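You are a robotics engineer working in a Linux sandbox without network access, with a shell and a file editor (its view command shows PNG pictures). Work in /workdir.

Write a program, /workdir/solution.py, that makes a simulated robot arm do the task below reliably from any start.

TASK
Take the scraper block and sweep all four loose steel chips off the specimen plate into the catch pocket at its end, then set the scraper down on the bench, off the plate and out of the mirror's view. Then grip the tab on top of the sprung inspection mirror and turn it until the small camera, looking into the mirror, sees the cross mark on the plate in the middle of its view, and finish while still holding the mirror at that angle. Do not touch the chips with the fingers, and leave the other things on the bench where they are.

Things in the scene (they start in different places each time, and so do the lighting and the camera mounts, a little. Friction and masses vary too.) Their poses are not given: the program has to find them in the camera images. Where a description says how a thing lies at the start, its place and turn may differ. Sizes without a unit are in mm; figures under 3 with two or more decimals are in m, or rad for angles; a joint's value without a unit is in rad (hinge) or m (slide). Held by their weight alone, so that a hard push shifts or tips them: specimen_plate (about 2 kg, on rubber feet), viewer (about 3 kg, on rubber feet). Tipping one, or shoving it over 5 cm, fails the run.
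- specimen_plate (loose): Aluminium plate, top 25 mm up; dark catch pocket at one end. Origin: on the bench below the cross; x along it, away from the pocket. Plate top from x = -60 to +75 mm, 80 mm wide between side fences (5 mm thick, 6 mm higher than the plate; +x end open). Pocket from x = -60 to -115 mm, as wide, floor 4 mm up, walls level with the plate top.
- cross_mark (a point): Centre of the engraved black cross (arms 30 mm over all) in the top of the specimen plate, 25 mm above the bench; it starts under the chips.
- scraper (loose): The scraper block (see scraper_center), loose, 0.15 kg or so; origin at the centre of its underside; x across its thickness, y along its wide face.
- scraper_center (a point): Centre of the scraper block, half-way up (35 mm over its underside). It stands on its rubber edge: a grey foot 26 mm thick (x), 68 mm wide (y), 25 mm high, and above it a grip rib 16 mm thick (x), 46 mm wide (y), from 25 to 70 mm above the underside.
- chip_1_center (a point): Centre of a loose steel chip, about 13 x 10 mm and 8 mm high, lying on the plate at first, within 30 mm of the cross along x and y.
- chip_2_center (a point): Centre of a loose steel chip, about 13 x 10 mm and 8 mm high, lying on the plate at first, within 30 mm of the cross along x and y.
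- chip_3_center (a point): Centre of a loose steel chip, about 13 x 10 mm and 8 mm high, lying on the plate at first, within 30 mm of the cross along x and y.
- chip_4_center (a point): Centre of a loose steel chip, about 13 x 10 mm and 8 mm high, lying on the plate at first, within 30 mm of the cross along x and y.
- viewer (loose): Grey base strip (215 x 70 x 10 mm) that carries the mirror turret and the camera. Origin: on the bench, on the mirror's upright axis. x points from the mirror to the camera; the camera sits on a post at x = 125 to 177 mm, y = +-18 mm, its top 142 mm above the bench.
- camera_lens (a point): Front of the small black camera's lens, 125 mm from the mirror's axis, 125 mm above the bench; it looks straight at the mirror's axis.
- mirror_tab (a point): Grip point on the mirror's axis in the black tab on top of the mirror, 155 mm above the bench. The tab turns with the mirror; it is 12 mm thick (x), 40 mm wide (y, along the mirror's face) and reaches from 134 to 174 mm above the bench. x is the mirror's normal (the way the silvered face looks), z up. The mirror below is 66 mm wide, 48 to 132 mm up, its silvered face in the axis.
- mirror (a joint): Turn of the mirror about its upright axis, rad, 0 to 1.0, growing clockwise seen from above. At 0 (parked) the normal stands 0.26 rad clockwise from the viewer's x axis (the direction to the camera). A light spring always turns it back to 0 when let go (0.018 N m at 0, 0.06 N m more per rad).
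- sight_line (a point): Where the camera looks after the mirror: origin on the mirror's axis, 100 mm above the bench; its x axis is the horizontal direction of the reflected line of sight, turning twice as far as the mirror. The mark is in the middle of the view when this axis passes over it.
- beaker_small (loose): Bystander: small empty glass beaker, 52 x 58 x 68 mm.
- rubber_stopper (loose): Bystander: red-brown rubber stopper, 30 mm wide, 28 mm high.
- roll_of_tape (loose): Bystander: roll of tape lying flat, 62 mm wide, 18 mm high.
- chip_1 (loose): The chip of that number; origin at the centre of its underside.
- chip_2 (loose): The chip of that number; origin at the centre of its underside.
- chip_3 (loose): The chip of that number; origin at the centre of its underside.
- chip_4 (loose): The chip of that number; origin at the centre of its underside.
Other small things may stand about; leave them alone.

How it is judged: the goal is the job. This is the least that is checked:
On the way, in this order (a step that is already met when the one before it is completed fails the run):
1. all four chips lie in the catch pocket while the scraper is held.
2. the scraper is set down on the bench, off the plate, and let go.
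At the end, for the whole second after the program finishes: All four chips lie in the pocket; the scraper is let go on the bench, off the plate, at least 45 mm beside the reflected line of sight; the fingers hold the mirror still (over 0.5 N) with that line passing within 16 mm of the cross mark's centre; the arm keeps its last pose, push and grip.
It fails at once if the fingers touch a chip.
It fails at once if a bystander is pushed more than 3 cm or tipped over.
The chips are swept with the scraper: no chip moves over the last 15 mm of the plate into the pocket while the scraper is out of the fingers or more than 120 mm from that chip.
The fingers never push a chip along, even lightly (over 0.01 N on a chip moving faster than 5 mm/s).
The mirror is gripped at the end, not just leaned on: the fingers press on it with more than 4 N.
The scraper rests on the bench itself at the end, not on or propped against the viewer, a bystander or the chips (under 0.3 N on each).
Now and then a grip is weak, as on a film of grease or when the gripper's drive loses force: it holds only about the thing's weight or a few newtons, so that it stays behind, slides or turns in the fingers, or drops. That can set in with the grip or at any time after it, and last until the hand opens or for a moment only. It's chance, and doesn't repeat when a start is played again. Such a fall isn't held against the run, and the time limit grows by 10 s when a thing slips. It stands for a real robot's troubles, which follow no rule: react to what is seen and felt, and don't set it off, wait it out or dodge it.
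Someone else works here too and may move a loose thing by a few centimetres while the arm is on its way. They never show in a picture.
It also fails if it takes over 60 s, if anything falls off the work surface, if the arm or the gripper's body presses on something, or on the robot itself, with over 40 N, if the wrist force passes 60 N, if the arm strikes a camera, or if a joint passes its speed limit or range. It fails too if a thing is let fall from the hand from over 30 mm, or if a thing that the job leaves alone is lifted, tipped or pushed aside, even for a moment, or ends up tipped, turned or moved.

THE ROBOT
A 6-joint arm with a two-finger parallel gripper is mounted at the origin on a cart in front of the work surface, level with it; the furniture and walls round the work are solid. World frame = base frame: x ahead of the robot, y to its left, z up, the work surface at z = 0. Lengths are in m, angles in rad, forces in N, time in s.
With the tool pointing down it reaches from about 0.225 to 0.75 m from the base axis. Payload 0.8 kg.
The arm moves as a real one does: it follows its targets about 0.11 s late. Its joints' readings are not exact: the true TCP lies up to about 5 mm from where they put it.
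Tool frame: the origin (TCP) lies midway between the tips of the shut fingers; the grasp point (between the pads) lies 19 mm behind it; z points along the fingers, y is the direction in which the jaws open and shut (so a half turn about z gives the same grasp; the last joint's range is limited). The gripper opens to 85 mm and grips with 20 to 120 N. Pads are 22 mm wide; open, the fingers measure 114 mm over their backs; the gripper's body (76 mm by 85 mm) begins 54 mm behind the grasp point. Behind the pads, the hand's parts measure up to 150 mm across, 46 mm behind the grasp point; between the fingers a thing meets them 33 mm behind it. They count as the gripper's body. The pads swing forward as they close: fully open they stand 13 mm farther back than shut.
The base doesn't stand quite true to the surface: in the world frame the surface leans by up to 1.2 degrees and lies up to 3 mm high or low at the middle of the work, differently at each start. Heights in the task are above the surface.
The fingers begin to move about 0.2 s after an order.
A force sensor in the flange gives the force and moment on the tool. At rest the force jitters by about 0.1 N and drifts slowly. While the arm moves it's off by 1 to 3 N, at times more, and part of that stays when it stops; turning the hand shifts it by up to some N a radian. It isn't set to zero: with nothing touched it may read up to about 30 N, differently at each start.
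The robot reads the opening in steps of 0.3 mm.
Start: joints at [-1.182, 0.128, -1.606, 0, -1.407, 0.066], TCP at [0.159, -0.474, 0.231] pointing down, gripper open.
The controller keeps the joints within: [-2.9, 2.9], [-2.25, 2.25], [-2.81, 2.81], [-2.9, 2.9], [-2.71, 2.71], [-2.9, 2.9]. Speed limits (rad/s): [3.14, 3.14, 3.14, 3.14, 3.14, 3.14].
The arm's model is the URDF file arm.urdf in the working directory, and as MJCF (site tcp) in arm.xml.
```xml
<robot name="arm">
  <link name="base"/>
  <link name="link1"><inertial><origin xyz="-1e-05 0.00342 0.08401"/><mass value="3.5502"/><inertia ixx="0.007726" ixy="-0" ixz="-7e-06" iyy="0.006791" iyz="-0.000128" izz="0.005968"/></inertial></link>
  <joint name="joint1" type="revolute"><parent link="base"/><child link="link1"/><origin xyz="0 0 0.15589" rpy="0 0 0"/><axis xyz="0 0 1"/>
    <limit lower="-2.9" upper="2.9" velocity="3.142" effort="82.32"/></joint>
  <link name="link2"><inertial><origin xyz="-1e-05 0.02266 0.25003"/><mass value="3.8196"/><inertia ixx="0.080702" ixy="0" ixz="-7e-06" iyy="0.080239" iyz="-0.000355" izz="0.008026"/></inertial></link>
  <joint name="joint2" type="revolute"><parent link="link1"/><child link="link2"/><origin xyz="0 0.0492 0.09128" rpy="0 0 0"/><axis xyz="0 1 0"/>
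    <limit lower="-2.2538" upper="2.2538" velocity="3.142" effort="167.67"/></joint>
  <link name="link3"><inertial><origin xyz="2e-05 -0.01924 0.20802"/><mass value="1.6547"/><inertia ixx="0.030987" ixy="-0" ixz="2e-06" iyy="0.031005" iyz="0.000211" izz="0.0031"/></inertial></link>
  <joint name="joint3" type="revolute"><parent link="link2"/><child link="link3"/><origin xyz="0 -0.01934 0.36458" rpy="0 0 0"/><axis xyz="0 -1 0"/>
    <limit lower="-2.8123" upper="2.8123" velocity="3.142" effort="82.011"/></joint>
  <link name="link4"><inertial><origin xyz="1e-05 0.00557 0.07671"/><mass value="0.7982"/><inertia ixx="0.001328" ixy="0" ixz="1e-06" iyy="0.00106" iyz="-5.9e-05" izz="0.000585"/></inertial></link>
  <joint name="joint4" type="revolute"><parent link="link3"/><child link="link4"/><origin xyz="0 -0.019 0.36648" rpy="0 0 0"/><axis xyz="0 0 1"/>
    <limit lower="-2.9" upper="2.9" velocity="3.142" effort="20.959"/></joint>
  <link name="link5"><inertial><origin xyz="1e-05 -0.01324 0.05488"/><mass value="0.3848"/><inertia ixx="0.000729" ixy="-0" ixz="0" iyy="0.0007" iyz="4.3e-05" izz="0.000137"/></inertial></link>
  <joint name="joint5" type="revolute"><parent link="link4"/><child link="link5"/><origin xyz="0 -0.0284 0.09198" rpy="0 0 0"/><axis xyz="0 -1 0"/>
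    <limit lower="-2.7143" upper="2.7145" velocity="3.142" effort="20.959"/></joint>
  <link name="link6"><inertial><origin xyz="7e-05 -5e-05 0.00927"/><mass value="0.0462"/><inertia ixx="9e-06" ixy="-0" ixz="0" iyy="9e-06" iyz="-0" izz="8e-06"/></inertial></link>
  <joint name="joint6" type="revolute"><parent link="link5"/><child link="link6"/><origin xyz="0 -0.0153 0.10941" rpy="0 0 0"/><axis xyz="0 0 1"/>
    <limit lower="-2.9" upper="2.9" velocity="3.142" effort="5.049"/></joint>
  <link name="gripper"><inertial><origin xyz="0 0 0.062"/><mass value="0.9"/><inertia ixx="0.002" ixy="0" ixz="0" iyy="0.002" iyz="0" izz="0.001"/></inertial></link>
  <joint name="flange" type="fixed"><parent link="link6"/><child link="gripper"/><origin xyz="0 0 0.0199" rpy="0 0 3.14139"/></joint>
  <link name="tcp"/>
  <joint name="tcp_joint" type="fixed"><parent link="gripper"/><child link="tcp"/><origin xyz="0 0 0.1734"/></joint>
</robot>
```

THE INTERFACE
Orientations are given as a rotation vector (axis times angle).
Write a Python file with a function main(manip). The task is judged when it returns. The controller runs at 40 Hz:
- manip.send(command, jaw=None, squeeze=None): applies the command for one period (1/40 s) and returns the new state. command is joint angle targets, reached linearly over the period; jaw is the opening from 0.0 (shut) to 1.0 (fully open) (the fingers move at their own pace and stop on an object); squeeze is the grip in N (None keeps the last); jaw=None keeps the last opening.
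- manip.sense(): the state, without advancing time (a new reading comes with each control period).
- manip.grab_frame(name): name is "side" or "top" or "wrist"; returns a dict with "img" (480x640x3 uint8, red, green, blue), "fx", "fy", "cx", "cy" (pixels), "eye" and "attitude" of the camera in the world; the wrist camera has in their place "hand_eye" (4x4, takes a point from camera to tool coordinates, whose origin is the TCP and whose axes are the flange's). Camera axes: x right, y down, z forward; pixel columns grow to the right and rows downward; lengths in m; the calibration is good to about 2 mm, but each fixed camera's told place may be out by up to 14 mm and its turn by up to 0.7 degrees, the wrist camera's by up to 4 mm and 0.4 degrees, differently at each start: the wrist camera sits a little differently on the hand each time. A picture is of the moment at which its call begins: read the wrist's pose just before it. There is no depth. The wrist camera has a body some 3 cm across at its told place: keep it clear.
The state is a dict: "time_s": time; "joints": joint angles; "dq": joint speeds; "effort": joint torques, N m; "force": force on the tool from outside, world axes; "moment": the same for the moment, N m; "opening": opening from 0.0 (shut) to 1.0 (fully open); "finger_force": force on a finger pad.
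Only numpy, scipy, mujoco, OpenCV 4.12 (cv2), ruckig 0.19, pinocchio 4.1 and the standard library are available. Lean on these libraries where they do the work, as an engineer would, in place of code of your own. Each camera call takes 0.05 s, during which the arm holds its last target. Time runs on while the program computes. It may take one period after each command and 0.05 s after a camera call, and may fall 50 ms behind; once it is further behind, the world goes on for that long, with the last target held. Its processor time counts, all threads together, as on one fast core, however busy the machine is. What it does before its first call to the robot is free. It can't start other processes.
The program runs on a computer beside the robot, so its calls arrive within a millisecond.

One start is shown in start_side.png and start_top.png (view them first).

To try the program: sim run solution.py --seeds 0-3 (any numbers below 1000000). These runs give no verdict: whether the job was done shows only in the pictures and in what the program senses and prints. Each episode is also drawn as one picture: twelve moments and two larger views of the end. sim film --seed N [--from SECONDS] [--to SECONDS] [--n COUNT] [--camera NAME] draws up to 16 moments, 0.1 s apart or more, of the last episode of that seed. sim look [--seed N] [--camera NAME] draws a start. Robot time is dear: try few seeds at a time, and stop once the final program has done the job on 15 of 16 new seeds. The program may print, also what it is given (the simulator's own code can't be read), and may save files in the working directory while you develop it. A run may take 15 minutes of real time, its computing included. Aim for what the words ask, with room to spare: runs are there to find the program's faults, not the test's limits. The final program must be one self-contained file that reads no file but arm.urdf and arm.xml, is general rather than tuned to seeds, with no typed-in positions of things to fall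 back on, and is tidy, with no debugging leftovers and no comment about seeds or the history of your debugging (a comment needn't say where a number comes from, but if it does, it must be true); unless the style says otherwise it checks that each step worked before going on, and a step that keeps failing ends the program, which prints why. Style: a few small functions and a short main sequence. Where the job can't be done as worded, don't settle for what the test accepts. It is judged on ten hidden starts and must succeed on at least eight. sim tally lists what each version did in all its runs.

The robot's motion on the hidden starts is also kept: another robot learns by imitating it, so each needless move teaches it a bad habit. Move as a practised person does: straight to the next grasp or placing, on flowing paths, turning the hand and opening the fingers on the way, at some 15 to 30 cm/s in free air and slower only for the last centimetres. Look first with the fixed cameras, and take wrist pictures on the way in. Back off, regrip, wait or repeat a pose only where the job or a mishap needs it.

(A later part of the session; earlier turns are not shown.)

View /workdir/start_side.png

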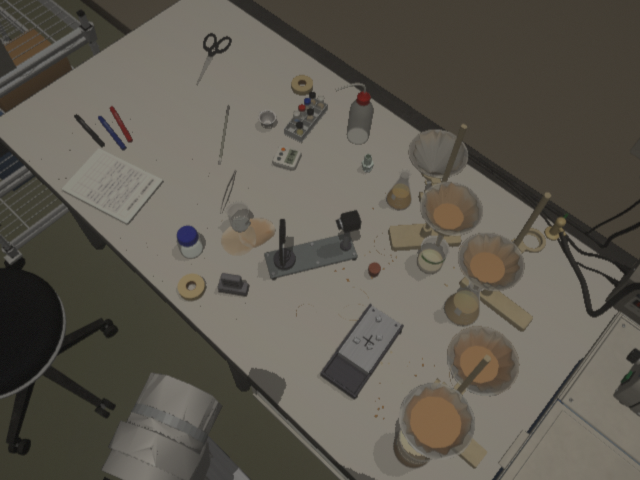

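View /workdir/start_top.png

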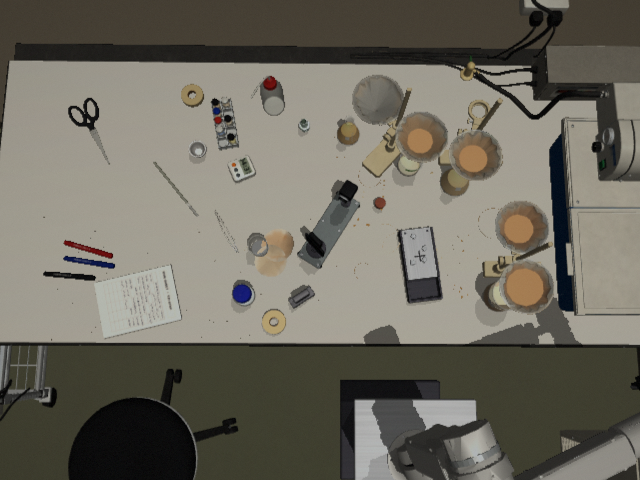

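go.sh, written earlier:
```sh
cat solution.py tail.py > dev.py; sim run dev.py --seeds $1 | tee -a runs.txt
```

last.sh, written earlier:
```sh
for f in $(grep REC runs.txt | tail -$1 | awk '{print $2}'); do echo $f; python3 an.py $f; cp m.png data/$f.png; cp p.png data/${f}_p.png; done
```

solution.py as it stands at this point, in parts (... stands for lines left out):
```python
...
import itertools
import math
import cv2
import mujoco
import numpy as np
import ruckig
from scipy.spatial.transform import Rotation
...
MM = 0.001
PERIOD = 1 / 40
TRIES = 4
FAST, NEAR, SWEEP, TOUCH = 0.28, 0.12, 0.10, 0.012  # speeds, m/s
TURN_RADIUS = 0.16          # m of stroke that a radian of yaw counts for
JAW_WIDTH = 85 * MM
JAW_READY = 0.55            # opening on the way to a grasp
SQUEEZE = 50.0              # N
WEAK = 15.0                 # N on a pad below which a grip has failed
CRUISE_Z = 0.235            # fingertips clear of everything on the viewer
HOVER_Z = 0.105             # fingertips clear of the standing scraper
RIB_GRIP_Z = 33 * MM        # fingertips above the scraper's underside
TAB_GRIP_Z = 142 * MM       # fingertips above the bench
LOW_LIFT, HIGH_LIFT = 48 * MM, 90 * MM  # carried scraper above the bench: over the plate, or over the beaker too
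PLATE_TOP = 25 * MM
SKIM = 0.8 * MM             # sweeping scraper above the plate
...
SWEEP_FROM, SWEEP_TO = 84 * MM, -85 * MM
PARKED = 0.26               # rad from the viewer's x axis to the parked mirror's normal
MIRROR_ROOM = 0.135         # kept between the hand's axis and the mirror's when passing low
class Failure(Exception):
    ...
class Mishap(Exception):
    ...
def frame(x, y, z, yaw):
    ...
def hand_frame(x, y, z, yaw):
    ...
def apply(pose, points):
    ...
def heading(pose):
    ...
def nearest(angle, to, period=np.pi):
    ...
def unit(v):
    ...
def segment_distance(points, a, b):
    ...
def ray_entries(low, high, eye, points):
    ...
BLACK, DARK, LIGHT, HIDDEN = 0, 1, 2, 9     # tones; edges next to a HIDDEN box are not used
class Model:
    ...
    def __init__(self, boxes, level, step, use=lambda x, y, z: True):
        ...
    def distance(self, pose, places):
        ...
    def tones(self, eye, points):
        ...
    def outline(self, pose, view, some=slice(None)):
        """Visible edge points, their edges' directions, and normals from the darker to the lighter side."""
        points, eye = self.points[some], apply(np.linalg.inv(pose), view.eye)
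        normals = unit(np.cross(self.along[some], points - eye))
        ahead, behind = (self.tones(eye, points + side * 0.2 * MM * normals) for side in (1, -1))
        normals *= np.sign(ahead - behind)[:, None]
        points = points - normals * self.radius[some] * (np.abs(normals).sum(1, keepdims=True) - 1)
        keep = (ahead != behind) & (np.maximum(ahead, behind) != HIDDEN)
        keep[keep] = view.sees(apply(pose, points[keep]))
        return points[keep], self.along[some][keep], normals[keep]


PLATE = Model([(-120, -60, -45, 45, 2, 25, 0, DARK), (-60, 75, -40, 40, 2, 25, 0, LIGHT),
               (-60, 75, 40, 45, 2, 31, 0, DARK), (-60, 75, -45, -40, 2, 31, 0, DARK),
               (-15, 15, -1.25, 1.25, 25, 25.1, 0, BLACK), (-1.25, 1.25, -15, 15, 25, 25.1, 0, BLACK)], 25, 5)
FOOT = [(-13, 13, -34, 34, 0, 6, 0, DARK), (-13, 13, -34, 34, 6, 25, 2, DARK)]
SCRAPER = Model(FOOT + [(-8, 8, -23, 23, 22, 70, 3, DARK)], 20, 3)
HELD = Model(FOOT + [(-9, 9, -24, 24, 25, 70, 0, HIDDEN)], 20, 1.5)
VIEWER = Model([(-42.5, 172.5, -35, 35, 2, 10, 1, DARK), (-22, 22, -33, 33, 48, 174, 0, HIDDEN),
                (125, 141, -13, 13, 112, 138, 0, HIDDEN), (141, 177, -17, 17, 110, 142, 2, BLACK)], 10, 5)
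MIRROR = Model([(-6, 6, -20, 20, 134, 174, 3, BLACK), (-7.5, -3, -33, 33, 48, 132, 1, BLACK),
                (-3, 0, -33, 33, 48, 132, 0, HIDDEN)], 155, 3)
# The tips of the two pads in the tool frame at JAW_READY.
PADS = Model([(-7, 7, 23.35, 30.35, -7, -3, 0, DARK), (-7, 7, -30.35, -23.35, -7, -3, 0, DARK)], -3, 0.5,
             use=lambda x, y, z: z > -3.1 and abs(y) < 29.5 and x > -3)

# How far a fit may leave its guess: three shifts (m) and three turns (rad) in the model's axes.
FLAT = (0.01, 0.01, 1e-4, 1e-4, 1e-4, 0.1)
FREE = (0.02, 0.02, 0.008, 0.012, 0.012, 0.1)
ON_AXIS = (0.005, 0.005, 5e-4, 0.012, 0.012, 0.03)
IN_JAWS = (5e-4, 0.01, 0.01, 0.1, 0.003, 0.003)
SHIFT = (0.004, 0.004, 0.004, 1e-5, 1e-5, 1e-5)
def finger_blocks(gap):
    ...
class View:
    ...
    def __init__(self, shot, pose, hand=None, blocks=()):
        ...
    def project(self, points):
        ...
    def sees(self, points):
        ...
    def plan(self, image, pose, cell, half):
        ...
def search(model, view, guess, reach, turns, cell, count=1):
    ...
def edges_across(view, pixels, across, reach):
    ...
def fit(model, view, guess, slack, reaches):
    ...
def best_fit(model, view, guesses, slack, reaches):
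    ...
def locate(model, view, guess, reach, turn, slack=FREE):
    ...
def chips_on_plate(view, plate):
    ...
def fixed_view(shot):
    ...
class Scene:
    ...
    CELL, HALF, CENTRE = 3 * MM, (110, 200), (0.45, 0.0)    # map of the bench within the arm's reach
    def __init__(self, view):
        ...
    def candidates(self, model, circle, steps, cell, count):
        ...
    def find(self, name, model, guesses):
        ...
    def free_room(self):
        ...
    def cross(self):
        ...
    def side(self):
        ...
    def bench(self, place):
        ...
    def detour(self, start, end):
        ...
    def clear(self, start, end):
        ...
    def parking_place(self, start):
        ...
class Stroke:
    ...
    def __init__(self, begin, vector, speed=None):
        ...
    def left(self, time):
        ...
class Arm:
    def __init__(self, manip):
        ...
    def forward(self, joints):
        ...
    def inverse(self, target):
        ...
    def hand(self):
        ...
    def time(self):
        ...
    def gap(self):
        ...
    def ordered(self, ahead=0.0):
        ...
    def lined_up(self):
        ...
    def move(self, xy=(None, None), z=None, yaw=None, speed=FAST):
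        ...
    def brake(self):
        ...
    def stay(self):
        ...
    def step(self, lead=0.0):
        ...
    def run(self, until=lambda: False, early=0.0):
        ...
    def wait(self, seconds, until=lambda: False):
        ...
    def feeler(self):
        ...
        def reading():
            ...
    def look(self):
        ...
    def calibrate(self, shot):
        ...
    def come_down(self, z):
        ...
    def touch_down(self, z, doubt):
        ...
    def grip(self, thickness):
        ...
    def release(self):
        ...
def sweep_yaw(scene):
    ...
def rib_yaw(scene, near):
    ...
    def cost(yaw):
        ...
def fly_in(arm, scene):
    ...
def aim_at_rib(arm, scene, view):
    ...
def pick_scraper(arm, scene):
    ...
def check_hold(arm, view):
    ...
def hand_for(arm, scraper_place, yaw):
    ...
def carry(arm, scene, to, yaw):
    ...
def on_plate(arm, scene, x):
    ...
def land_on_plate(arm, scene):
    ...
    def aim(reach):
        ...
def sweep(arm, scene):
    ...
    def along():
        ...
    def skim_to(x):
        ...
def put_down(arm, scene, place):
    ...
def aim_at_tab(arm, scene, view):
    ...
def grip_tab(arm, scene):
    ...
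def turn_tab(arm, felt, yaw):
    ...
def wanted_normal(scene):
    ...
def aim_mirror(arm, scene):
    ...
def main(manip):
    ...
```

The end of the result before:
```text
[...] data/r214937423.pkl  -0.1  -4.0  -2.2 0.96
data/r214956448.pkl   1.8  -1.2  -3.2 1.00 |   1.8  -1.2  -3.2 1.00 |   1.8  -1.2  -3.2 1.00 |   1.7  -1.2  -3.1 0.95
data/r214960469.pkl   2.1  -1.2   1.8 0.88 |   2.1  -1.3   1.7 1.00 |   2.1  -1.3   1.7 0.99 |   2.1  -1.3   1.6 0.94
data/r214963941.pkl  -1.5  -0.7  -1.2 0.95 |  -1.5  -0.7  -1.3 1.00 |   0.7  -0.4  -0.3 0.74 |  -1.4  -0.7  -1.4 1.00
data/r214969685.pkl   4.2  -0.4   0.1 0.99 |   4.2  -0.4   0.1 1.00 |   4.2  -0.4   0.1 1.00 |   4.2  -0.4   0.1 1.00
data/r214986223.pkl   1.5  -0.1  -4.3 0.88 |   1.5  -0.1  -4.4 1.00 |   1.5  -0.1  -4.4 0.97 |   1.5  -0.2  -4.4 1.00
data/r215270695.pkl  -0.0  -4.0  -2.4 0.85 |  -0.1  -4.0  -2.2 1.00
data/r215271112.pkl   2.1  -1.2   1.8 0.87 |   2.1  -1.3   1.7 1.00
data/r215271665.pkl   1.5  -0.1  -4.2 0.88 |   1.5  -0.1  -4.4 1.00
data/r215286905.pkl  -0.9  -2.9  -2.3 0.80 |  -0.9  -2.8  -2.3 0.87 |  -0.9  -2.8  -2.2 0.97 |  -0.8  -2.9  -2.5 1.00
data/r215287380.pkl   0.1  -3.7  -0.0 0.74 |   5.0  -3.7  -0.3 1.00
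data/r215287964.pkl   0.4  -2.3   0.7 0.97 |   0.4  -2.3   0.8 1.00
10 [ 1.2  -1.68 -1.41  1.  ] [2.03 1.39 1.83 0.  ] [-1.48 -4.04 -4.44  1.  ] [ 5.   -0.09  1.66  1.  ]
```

```bash
cd /workdir; sed -i 's/(-7, 7, 23.35, 30.35, -7, -3, 0, DARK), (-7, 7, -30.35, -23.35, -7, -3, 0, DARK)\], -3, 0.5/(-8.5, 8.5, 23.35, 30.35, -7.5, -3.5, 0, DARK), (-8.5, 8.5, -30.35, -23.35, -7.5, -3.5, 0, DARK)], -3.5, 0.5/; s/z > -3.1 and/z > -4 and/' solution.py; sh go.sh 1,4,6,32,35,46 | grep -v drawn; sh last.sh 6 | grep -v PADS
```

```text
seed 1: ran (18.3 s, 0.23 s of it while the program computed)
  peaks (forces smoothed over 0.04 s; joint_speed as a share of its limit): {'wrist_N': 7.95, 'joint_speed': 0.7}
  printed:
    land -3.12534985273015
    clear False
    touch True [0.426 0.252] -0.44700360426809527
    normal -65.4215529830645 [-2.43987541  2.94701266  2.6889075 ]
    REC r215391462 t=16.9
seed 4: ran (17.57 s, 0.24 s of it while the program computed)
  peaks (forces smoothed over 0.04 s; joint_speed as a share of its limit): {'wrist_N': 9.44, 'joint_speed': 0.37}
  printed:
    land -3.5033411402343035
    clear False
    touch True [0.414 0.246] -0.29782867771054045
    normal -60.25082680835116 [-2.24532388  2.91828434  2.14802456]
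    REC r215395086 t=16.1
seed 6: ran (17.37 s, 0.2 s of it while the program computed)
  peaks (forces smoothed over 0.04 s; joint_speed as a share of its limit): {'wrist_N': 8.45, 'joint_speed': 0.42}
  printed:
    land -3.9985385633223567
    clear True
    touch True [0.456 0.102] -0.6363535768624078
    normal -50.874876574845295 [-2.07151659  2.68915893  2.75548814]
    REC r215393307 t=15.9
seed 32: ran (17.97 s, 0.29 s of it while the program computed)
  peaks (forces smoothed over 0.04 s; joint_speed as a share of its limit): {'wrist_N': 11.64, 'joint_speed': 0.44}
  printed:
    land -0.2127367944978198
    clear False
    touch True [0.432 0.126] -1.422110464306927
    Stopped: the wrist camera does not show the mirror.
    REC r215397923 t=16.5
seed 35: ran (12.65 s, 0.17 s of it while the program computed)
  peaks (forces smoothed over 0.04 s; joint_speed as a share of its limit): {'wrist_N': 4.33, 'joint_speed': 0.66}; upsets: ['scraper was moved 22 mm at 2.6 s']
  printed:
    land -2.9438583007093957
    Stopped: the grip gave way.
    REC r215416002 t=11.2
seed 46: ran (18.42 s, 0.25 s of it while the program computed)
  peaks (forces smoothed over 0.04 s; joint_speed as a share of its limit): {'wrist_N': 9.47, 'joint_speed': 0.42}
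  printed:
    land -3.4295587499854756
    clear True
    touch True [0.45  0.036] -3.4972931881099845
    normal -62.00277390263144 [-0.74811924  1.89654125 -0.3492572 ]
    REC r215422446 t=17.0
6 run
r215391462
PLATE     0 t= 0.00   507.0   136.6     0.0    17.9     0.0    -0.0 q=0.93 
VIEWER    0 t= 0.00   543.4   406.1     0.0   -34.5     0.0     0.0 q=0.99 
SCRAPER   0 t= 0.00   495.1   279.7     0.0   126.6     0.0    -0.0 q=0.93 
SCRAPER   1 t= 3.65   501.4   259.9    -6.1   126.2     0.8    -0.5 q=1.00 
SCRAPER   2 t= 4.28   501.4   259.6    -6.1   126.0     1.0    -0.5 q=0.97 
HELD      3 t= 6.62   561.7   192.7    46.7    -3.6    -0.2     0.7 q=0.91 rel    -0.1     0.7    12.9     0.1    -0.1     0.3
PLATE     3 t= 6.62   497.7   110.5    -1.0    18.7    -0.0     0.0 q=0.90 
HELD      4 t= 7.03   581.5   147.0    41.7    18.1    -0.5     1.0 q=1.00 rel    -0.0     0.0     0.2     0.0    -0.1     0.2
PLATE     4 t= 7.03   516.1   116.9    -0.2    18.4     0.1     0.2 q=0.96 
VIEWER    6 t=14.38   549.1   386.7    -4.9   -34.0     0.8    -0.1 q=0.89 
MIRROR    6 t=14.38   550.0   386.9    -4.9   -48.8     1.1    -0.1 q=0.99 tab [552.82 386.64 150.04]
VIEWER    7 t=14.72   548.8   386.8    -6.3   -33.9     0.5     0.2 q=0.89 
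MIRROR    7 t=14.72   549.5   387.1    -6.2   -49.1     0.9    -0.4 q=0.96 tab [551.88 385.98 148.78]
VIEWER    8 t=16.80   548.8   387.2    -5.8   -33.9     0.4    -0.0 q=0.90 
MIRROR    8 t=16.80   551.2   388.1    -6.3   -65.1     0.6    -0.1 q=0.83 tab [552.78 387.84 148.71]
gaps []
r215395086
PLATE     0 t= 0.00   532.2    87.9    -0.0   -17.5     0.0    -0.0 q=1.00 
VIEWER    0 t= 0.00   565.6   265.9     0.0   -20.8     0.0     0.0 q=0.95 
SCRAPER   0 t= 0.00   398.3   279.5     0.0   147.8     0.0    -0.0 q=0.98 
SCRAPER   1 t= 3.39   406.2   274.7     1.5   148.6     0.2     0.1 q=0.98 
SCRAPER   2 t= 4.02   406.6   273.5    -2.4   148.6     1.0    -0.4 q=0.99 
HELD      3 t= 6.77   562.7    95.5    49.9   -19.8     0.0     0.4 q=0.86 rel    -0.0     0.6     2.5     0.1    -0.0     0.3
PLATE     3 t= 6.77   542.6    84.2     0.1   -16.7     1.4     0.2 q=0.96 
HELD      4 t= 7.02   610.1    65.6    46.9   -17.6    -0.0     0.4 q=1.00 rel     0.0     0.0     0.1     0.0     0.0    -0.1
PLATE     4 t= 7.02   543.3    84.6     2.1   -16.4     0.4     0.8 q=0.98 
VIEWER    6 t=13.47   575.0   264.1    -2.1   -20.6     0.5     0.0 q=0.89 
MIRROR    6 t=13.47   575.7   264.1    -2.2   -35.3     1.0     0.1 q=0.99 tab [578.57 264.29 152.78]
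VIEWER    7 t=13.82   574.9   264.0    -3.4   -20.5     0.1     0.2 q=0.89 
MIRROR    7 t=13.82   575.4   264.4    -3.3   -35.6     0.9    -0.3 q=0.95 tab [578.   263.66 151.67]
VIEWER    8 t=16.07   574.9   264.5    -2.6   -20.6     0.5    -0.2 q=0.93 
MIRROR    8 t=16.07   576.7   265.3    -3.4   -59.8     0.6     0.1 q=0.90 tab [578.33 265.56 151.56]
gaps []
r215393307
PLATE     0 t= 0.00   585.1   -34.2     0.0    -4.7     0.0    -0.0 q=1.00 
VIEWER    0 t= 0.00   535.8   235.4     0.0   -21.7     0.0     0.0 q=0.98 
SCRAPER   0 t= 0.00   403.9   203.0     0.0   137.2     0.0    -0.0 q=1.00 
SCRAPER   1 t= 3.08   400.8   211.6     0.3   135.0     0.4     0.1 q=1.00 
SCRAPER   2 t= 3.70   400.5   210.5    -2.3   134.9     1.0    -0.8 q=0.98 
HELD      3 t= 6.75   622.8    -3.6    48.9    -8.3    -0.4    -2.5 q=0.71 rel    -0.0     2.6     1.7     0.1     0.0    -2.6
PLATE     3 t= 6.75   581.1   -25.3    -0.0    -4.7     0.3     0.5 q=0.94 
HELD      4 t= 6.95   658.0   -32.1    48.0    -5.6    -0.1     0.5 q=1.00 rel     0.0    -2.0     0.8     0.0     0.0     3.0
PLATE     4 t= 6.95   581.2   -25.1    -0.1    -4.8     0.2     0.3 q=0.96 
VIEWER    7 t=13.55   531.4   243.8    -2.6   -22.6     0.5    -0.0 q=0.88 
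MIRROR    7 t=13.55   531.9   243.8    -2.5   -37.4     1.2    -0.3 q=0.96 tab [535.25 242.91 152.42]
VIEWER    8 t=13.90   531.0   243.4    -4.0   -22.4    -0.1     0.1 q=0.91 
MIRROR    8 t=13.90   531.5   243.9    -3.9   -37.5     1.1    -0.8 q=0.98 tab [534.43 241.71 151.1 ]
VIEWER    9 t=15.88   531.1   243.5    -3.4   -22.4     0.5    -0.2 q=0.94 
MIRROR    9 t=15.88   533.0   244.5    -4.0   -50.8     0.7    -0.4 q=0.91 tab [535.   243.58 151.03]
gaps []
r215397923
PLATE     0 t= 0.00   527.3   -18.6     0.0    -7.4     0.0    -0.0 q=1.00 
VIEWER    0 t= 0.00   542.7   279.6     0.0   -38.2     0.0    -0.0 q=0.98 
SCRAPER   0 t= 0.00   509.5   374.1     0.0   107.7    -0.0     0.0 q=0.99 
SCRAPER   1 t= 3.87   501.8   348.0    -9.8   105.9     0.0     0.1 q=0.83 
SCRAPER   2 t= 4.49   501.7   347.2   -10.5   106.2     0.6     0.1 q=0.92 
HELD      3 t= 8.24   572.8    22.0    86.9   -13.0    -0.1    -0.2 q=0.92 rel     0.2     2.1    16.5    -0.1     0.0    -0.9
PLATE     3 t= 8.24   524.3   -44.3    -3.0    -5.7    -0.4     0.4 q=0.77 
HELD      4 t= 8.74   608.2   -50.8    52.1    -6.1    -0.1    -0.2 q=1.00 rel    -0.0    -0.0    -0.1    -0.0     0.0     0.0
PLATE     4 t= 8.74   524.4   -43.4    -2.6    -7.5     0.2     0.3 q=0.99 
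VIEWER    6 t=15.52   538.3   254.4    -1.6   -38.3    -0.0    -0.2 q=0.69 
gaps []
r215416002
PLATE     0 t= 0.00   580.0   -25.0     0.0    18.0     0.0    -0.0 q=1.00 
VIEWER    0 t= 0.00   553.6   194.8     0.0   -20.6     0.0     0.0 q=0.96 
SCRAPER   0 t= 0.00   534.5    93.2    -0.0    86.4     0.0    -0.0 q=0.91 
SCRAPER   1 t= 3.10   535.7    78.3    -6.0    92.5     0.1    -0.0 q=0.98 
SCRAPER   2 t= 3.73   534.9    77.7    -7.6    92.4     0.0    -0.9 q=0.99 
HELD      3 t= 6.60   632.9    18.1    85.6    -4.7    -0.0     0.1 q=1.00 rel     0.1     0.5     1.9    -0.0     0.0     0.2
PLATE     3 t= 6.60   578.9   -24.4    -2.9    18.2     0.0    -0.2 q=0.97 
HELD      4 t= 7.10   659.0     1.8    50.7    18.2    -0.0     0.1 q=1.00 rel     0.0    -0.0    -0.2     0.0     0.0    -0.1
PLATE     4 t= 7.10   579.3   -24.6    -3.9    18.2    -0.0    -0.4 q=0.98 
gaps []
r215422446
PLATE     0 t= 0.00   537.3  -108.9     0.0     4.8     0.0    -0.0 q=1.00 
VIEWER    0 t= 0.00   588.7   260.4     0.0   -25.4    -0.0     0.0 q=0.97 
SCRAPER   0 t= 0.00   406.6   185.6     0.0   123.2     0.0    -0.0 q=0.97 
SCRAPER   1 t= 3.05   398.1   196.0    -4.7   122.8    -0.4     0.7 q=0.99 
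SCRAPER   2 t= 3.67   397.5   195.1    -6.2   123.1    -0.1     0.1 q=0.99 
HELD      3 t= 6.62   583.3   -51.3    44.1    -5.7    -0.1    -0.2 q=0.94 rel     0.4    -0.5    10.8     0.0     0.0    -0.2
PLATE     3 t= 6.62   508.7  -102.3    -1.6     5.1     0.0     0.1 q=0.82 
HELD      4 t= 7.03   603.9   -98.1    39.4     4.7     0.0    -0.1 q=1.00 rel    -0.0    -0.0    -0.1     0.0    -0.0     0.2
PLATE     4 t= 7.03   529.7   -99.4     1.9     5.1    -0.3     0.5 q=0.99 
VIEWER    7 t=14.43   581.2   272.6    -5.6   -26.1    -0.3     0.1 q=0.90 
MIRROR    7 t=14.43   581.3   273.2    -5.6   -41.1     0.1     0.1 q=0.87 tab [581.59 273.49 149.37]
VIEWER    8 t=14.78   581.3   272.2    -5.2   -26.1     0.2     0.4 q=0.91 
MIRROR    8 t=14.78   581.3   272.5    -5.3   -41.0     0.0     0.2 q=0.95 tab [581.32 273.01 149.75]
VIEWER    9 t=16.93   581.3   271.6    -5.9   -26.1    -0.2     0.1 q=0.95 
MIRROR    9 t=16.93   569.1   265.6    -5.2   -61.7     0.0     0.1 q=0.86 tab [569.11 265.91 149.82]
gaps []
```

View /workdir/data/r215397923.png

View /workdir/data/r215395086_p.png

View /workdir/data/r215416002_p.png

View /workdir/data/r215416002.png

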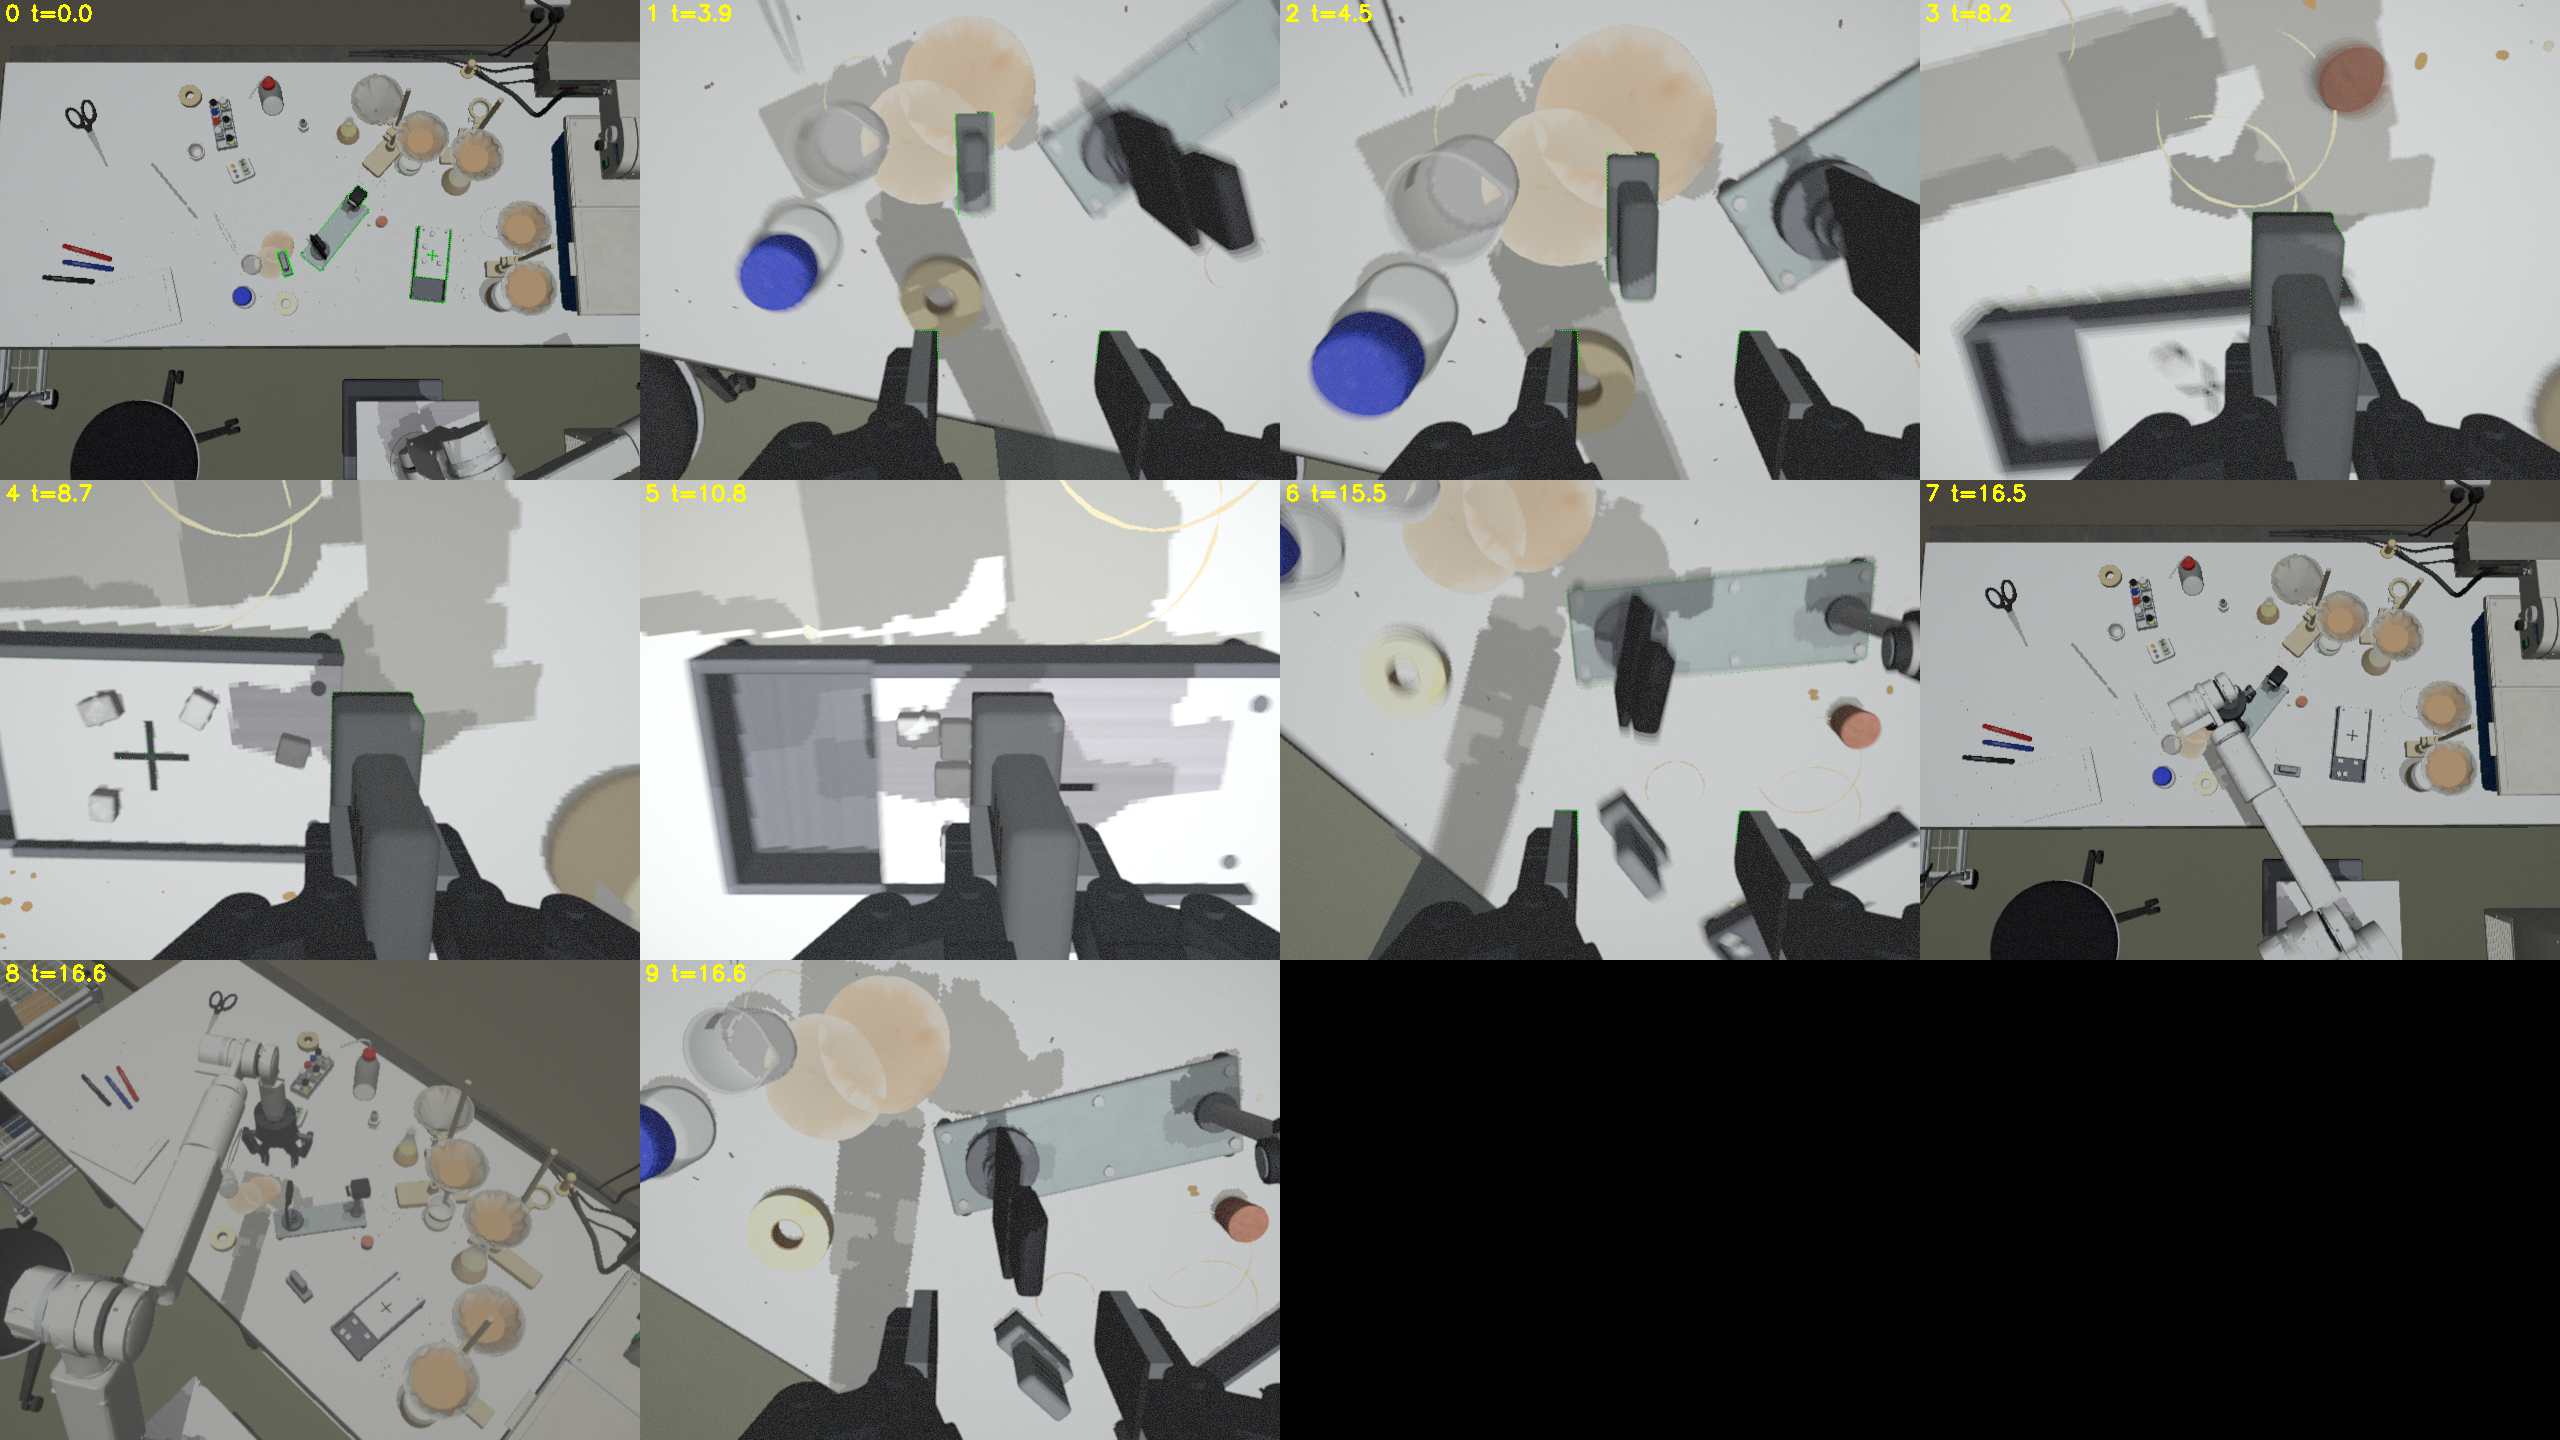

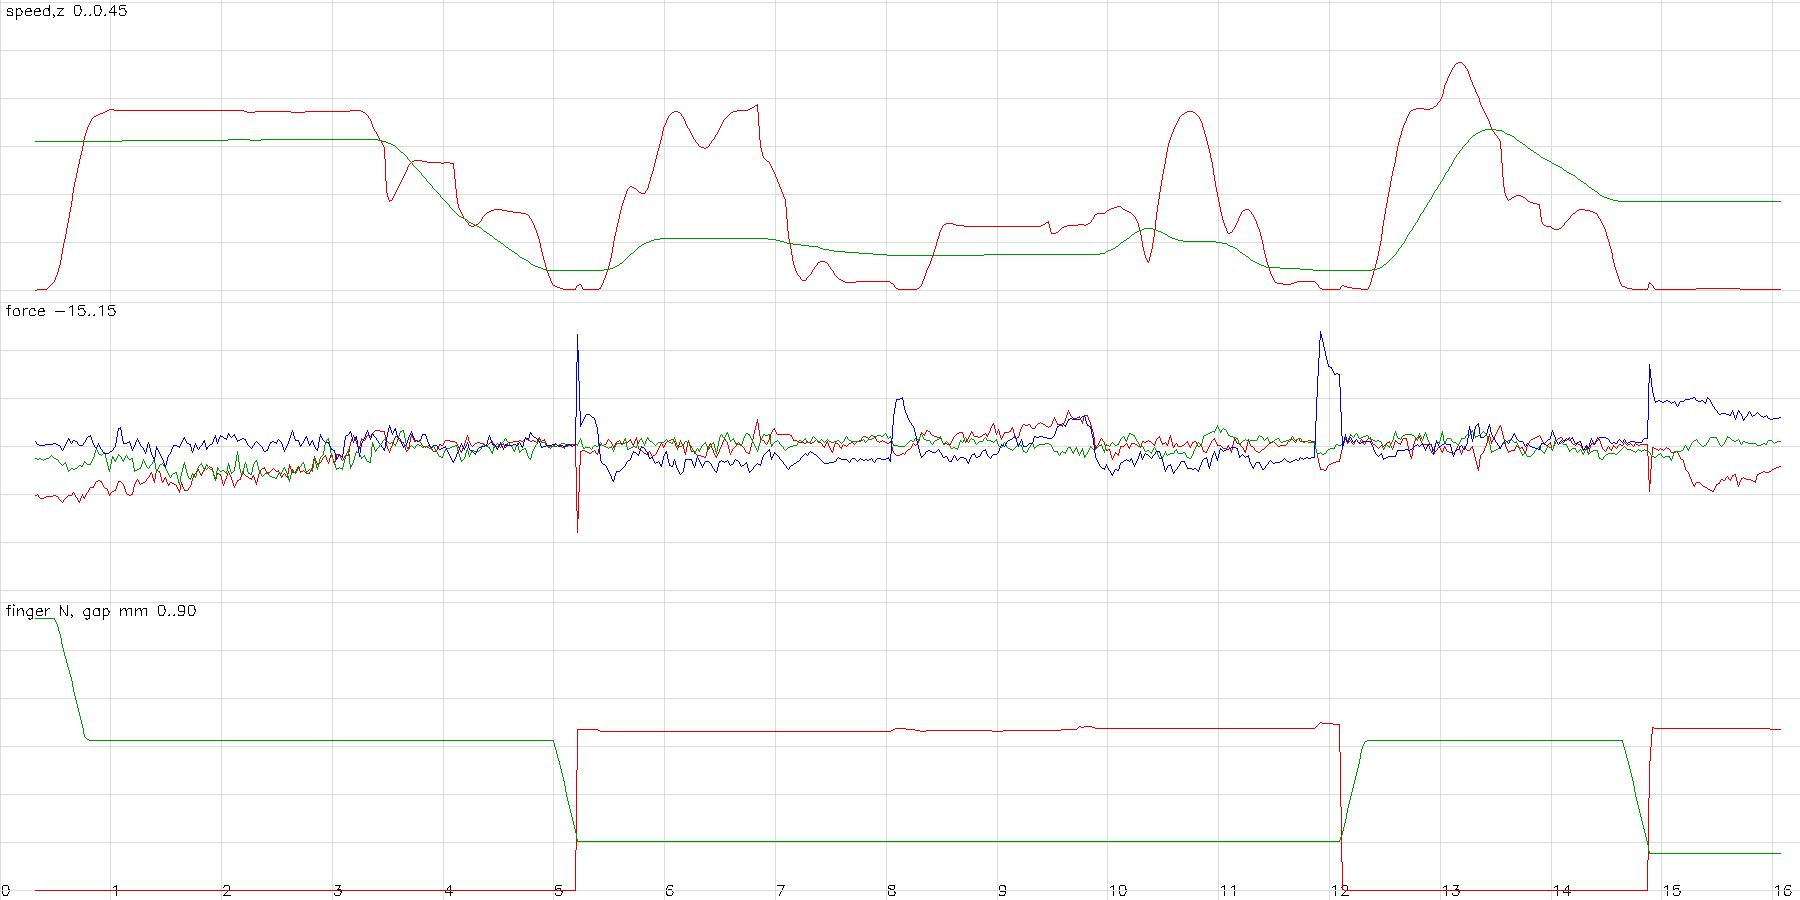

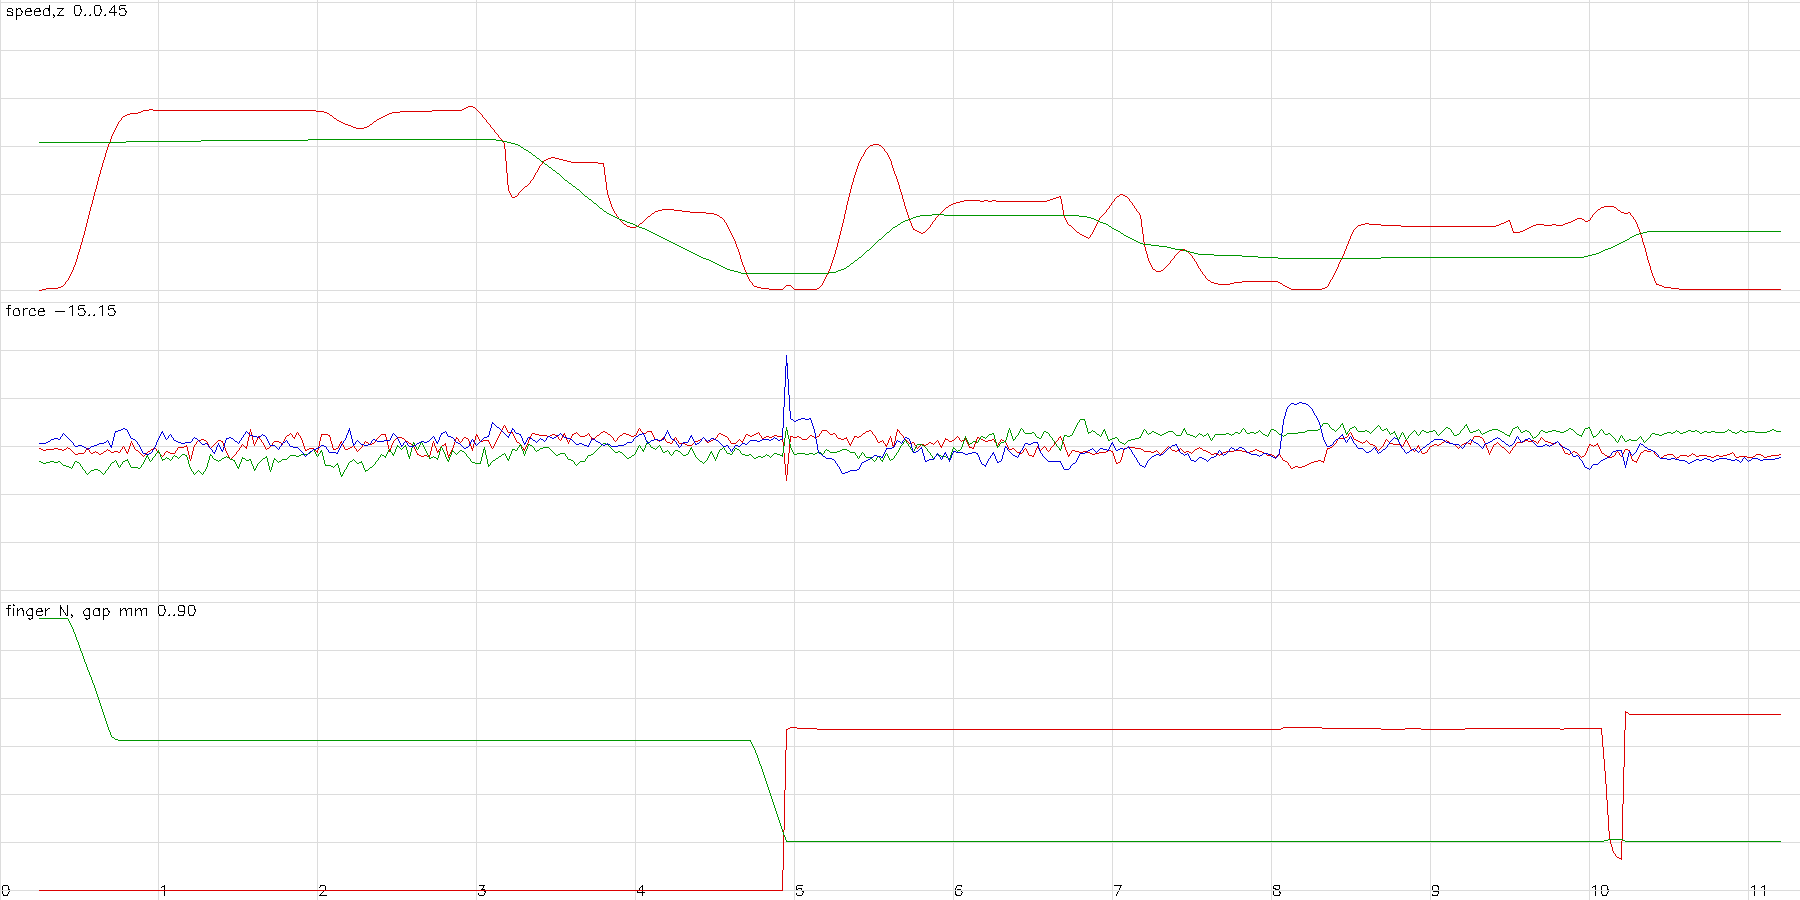

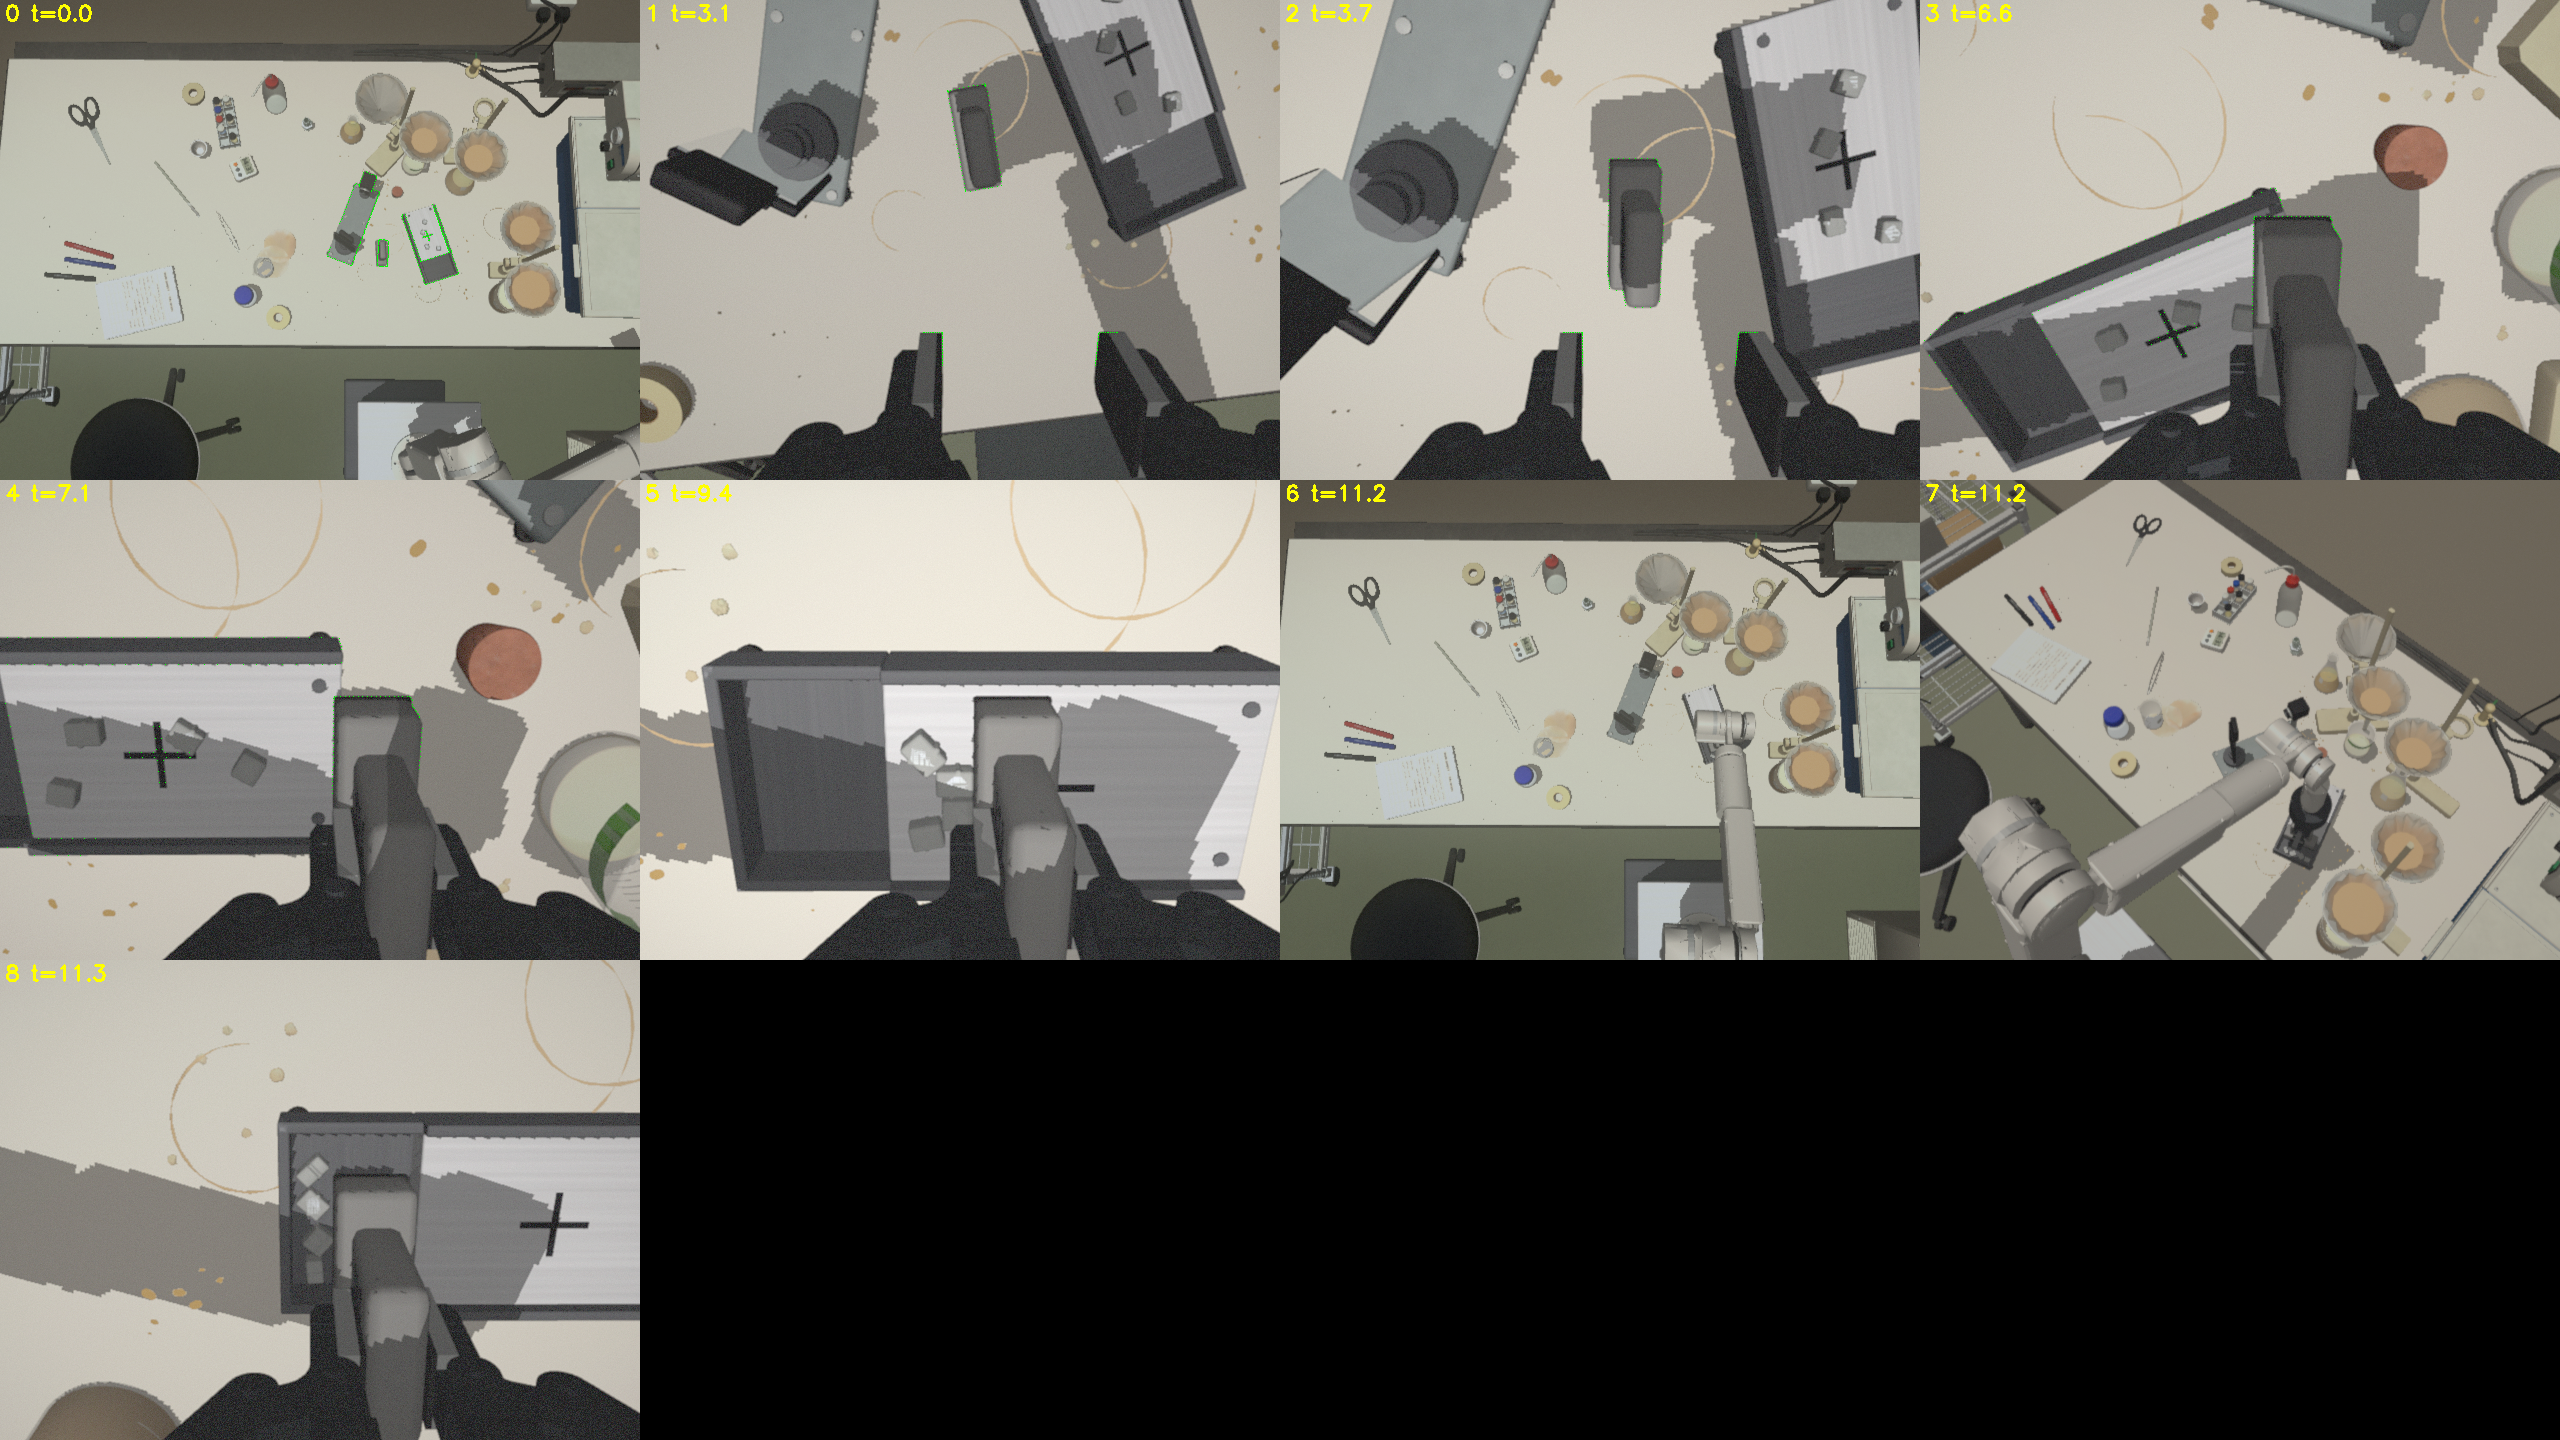

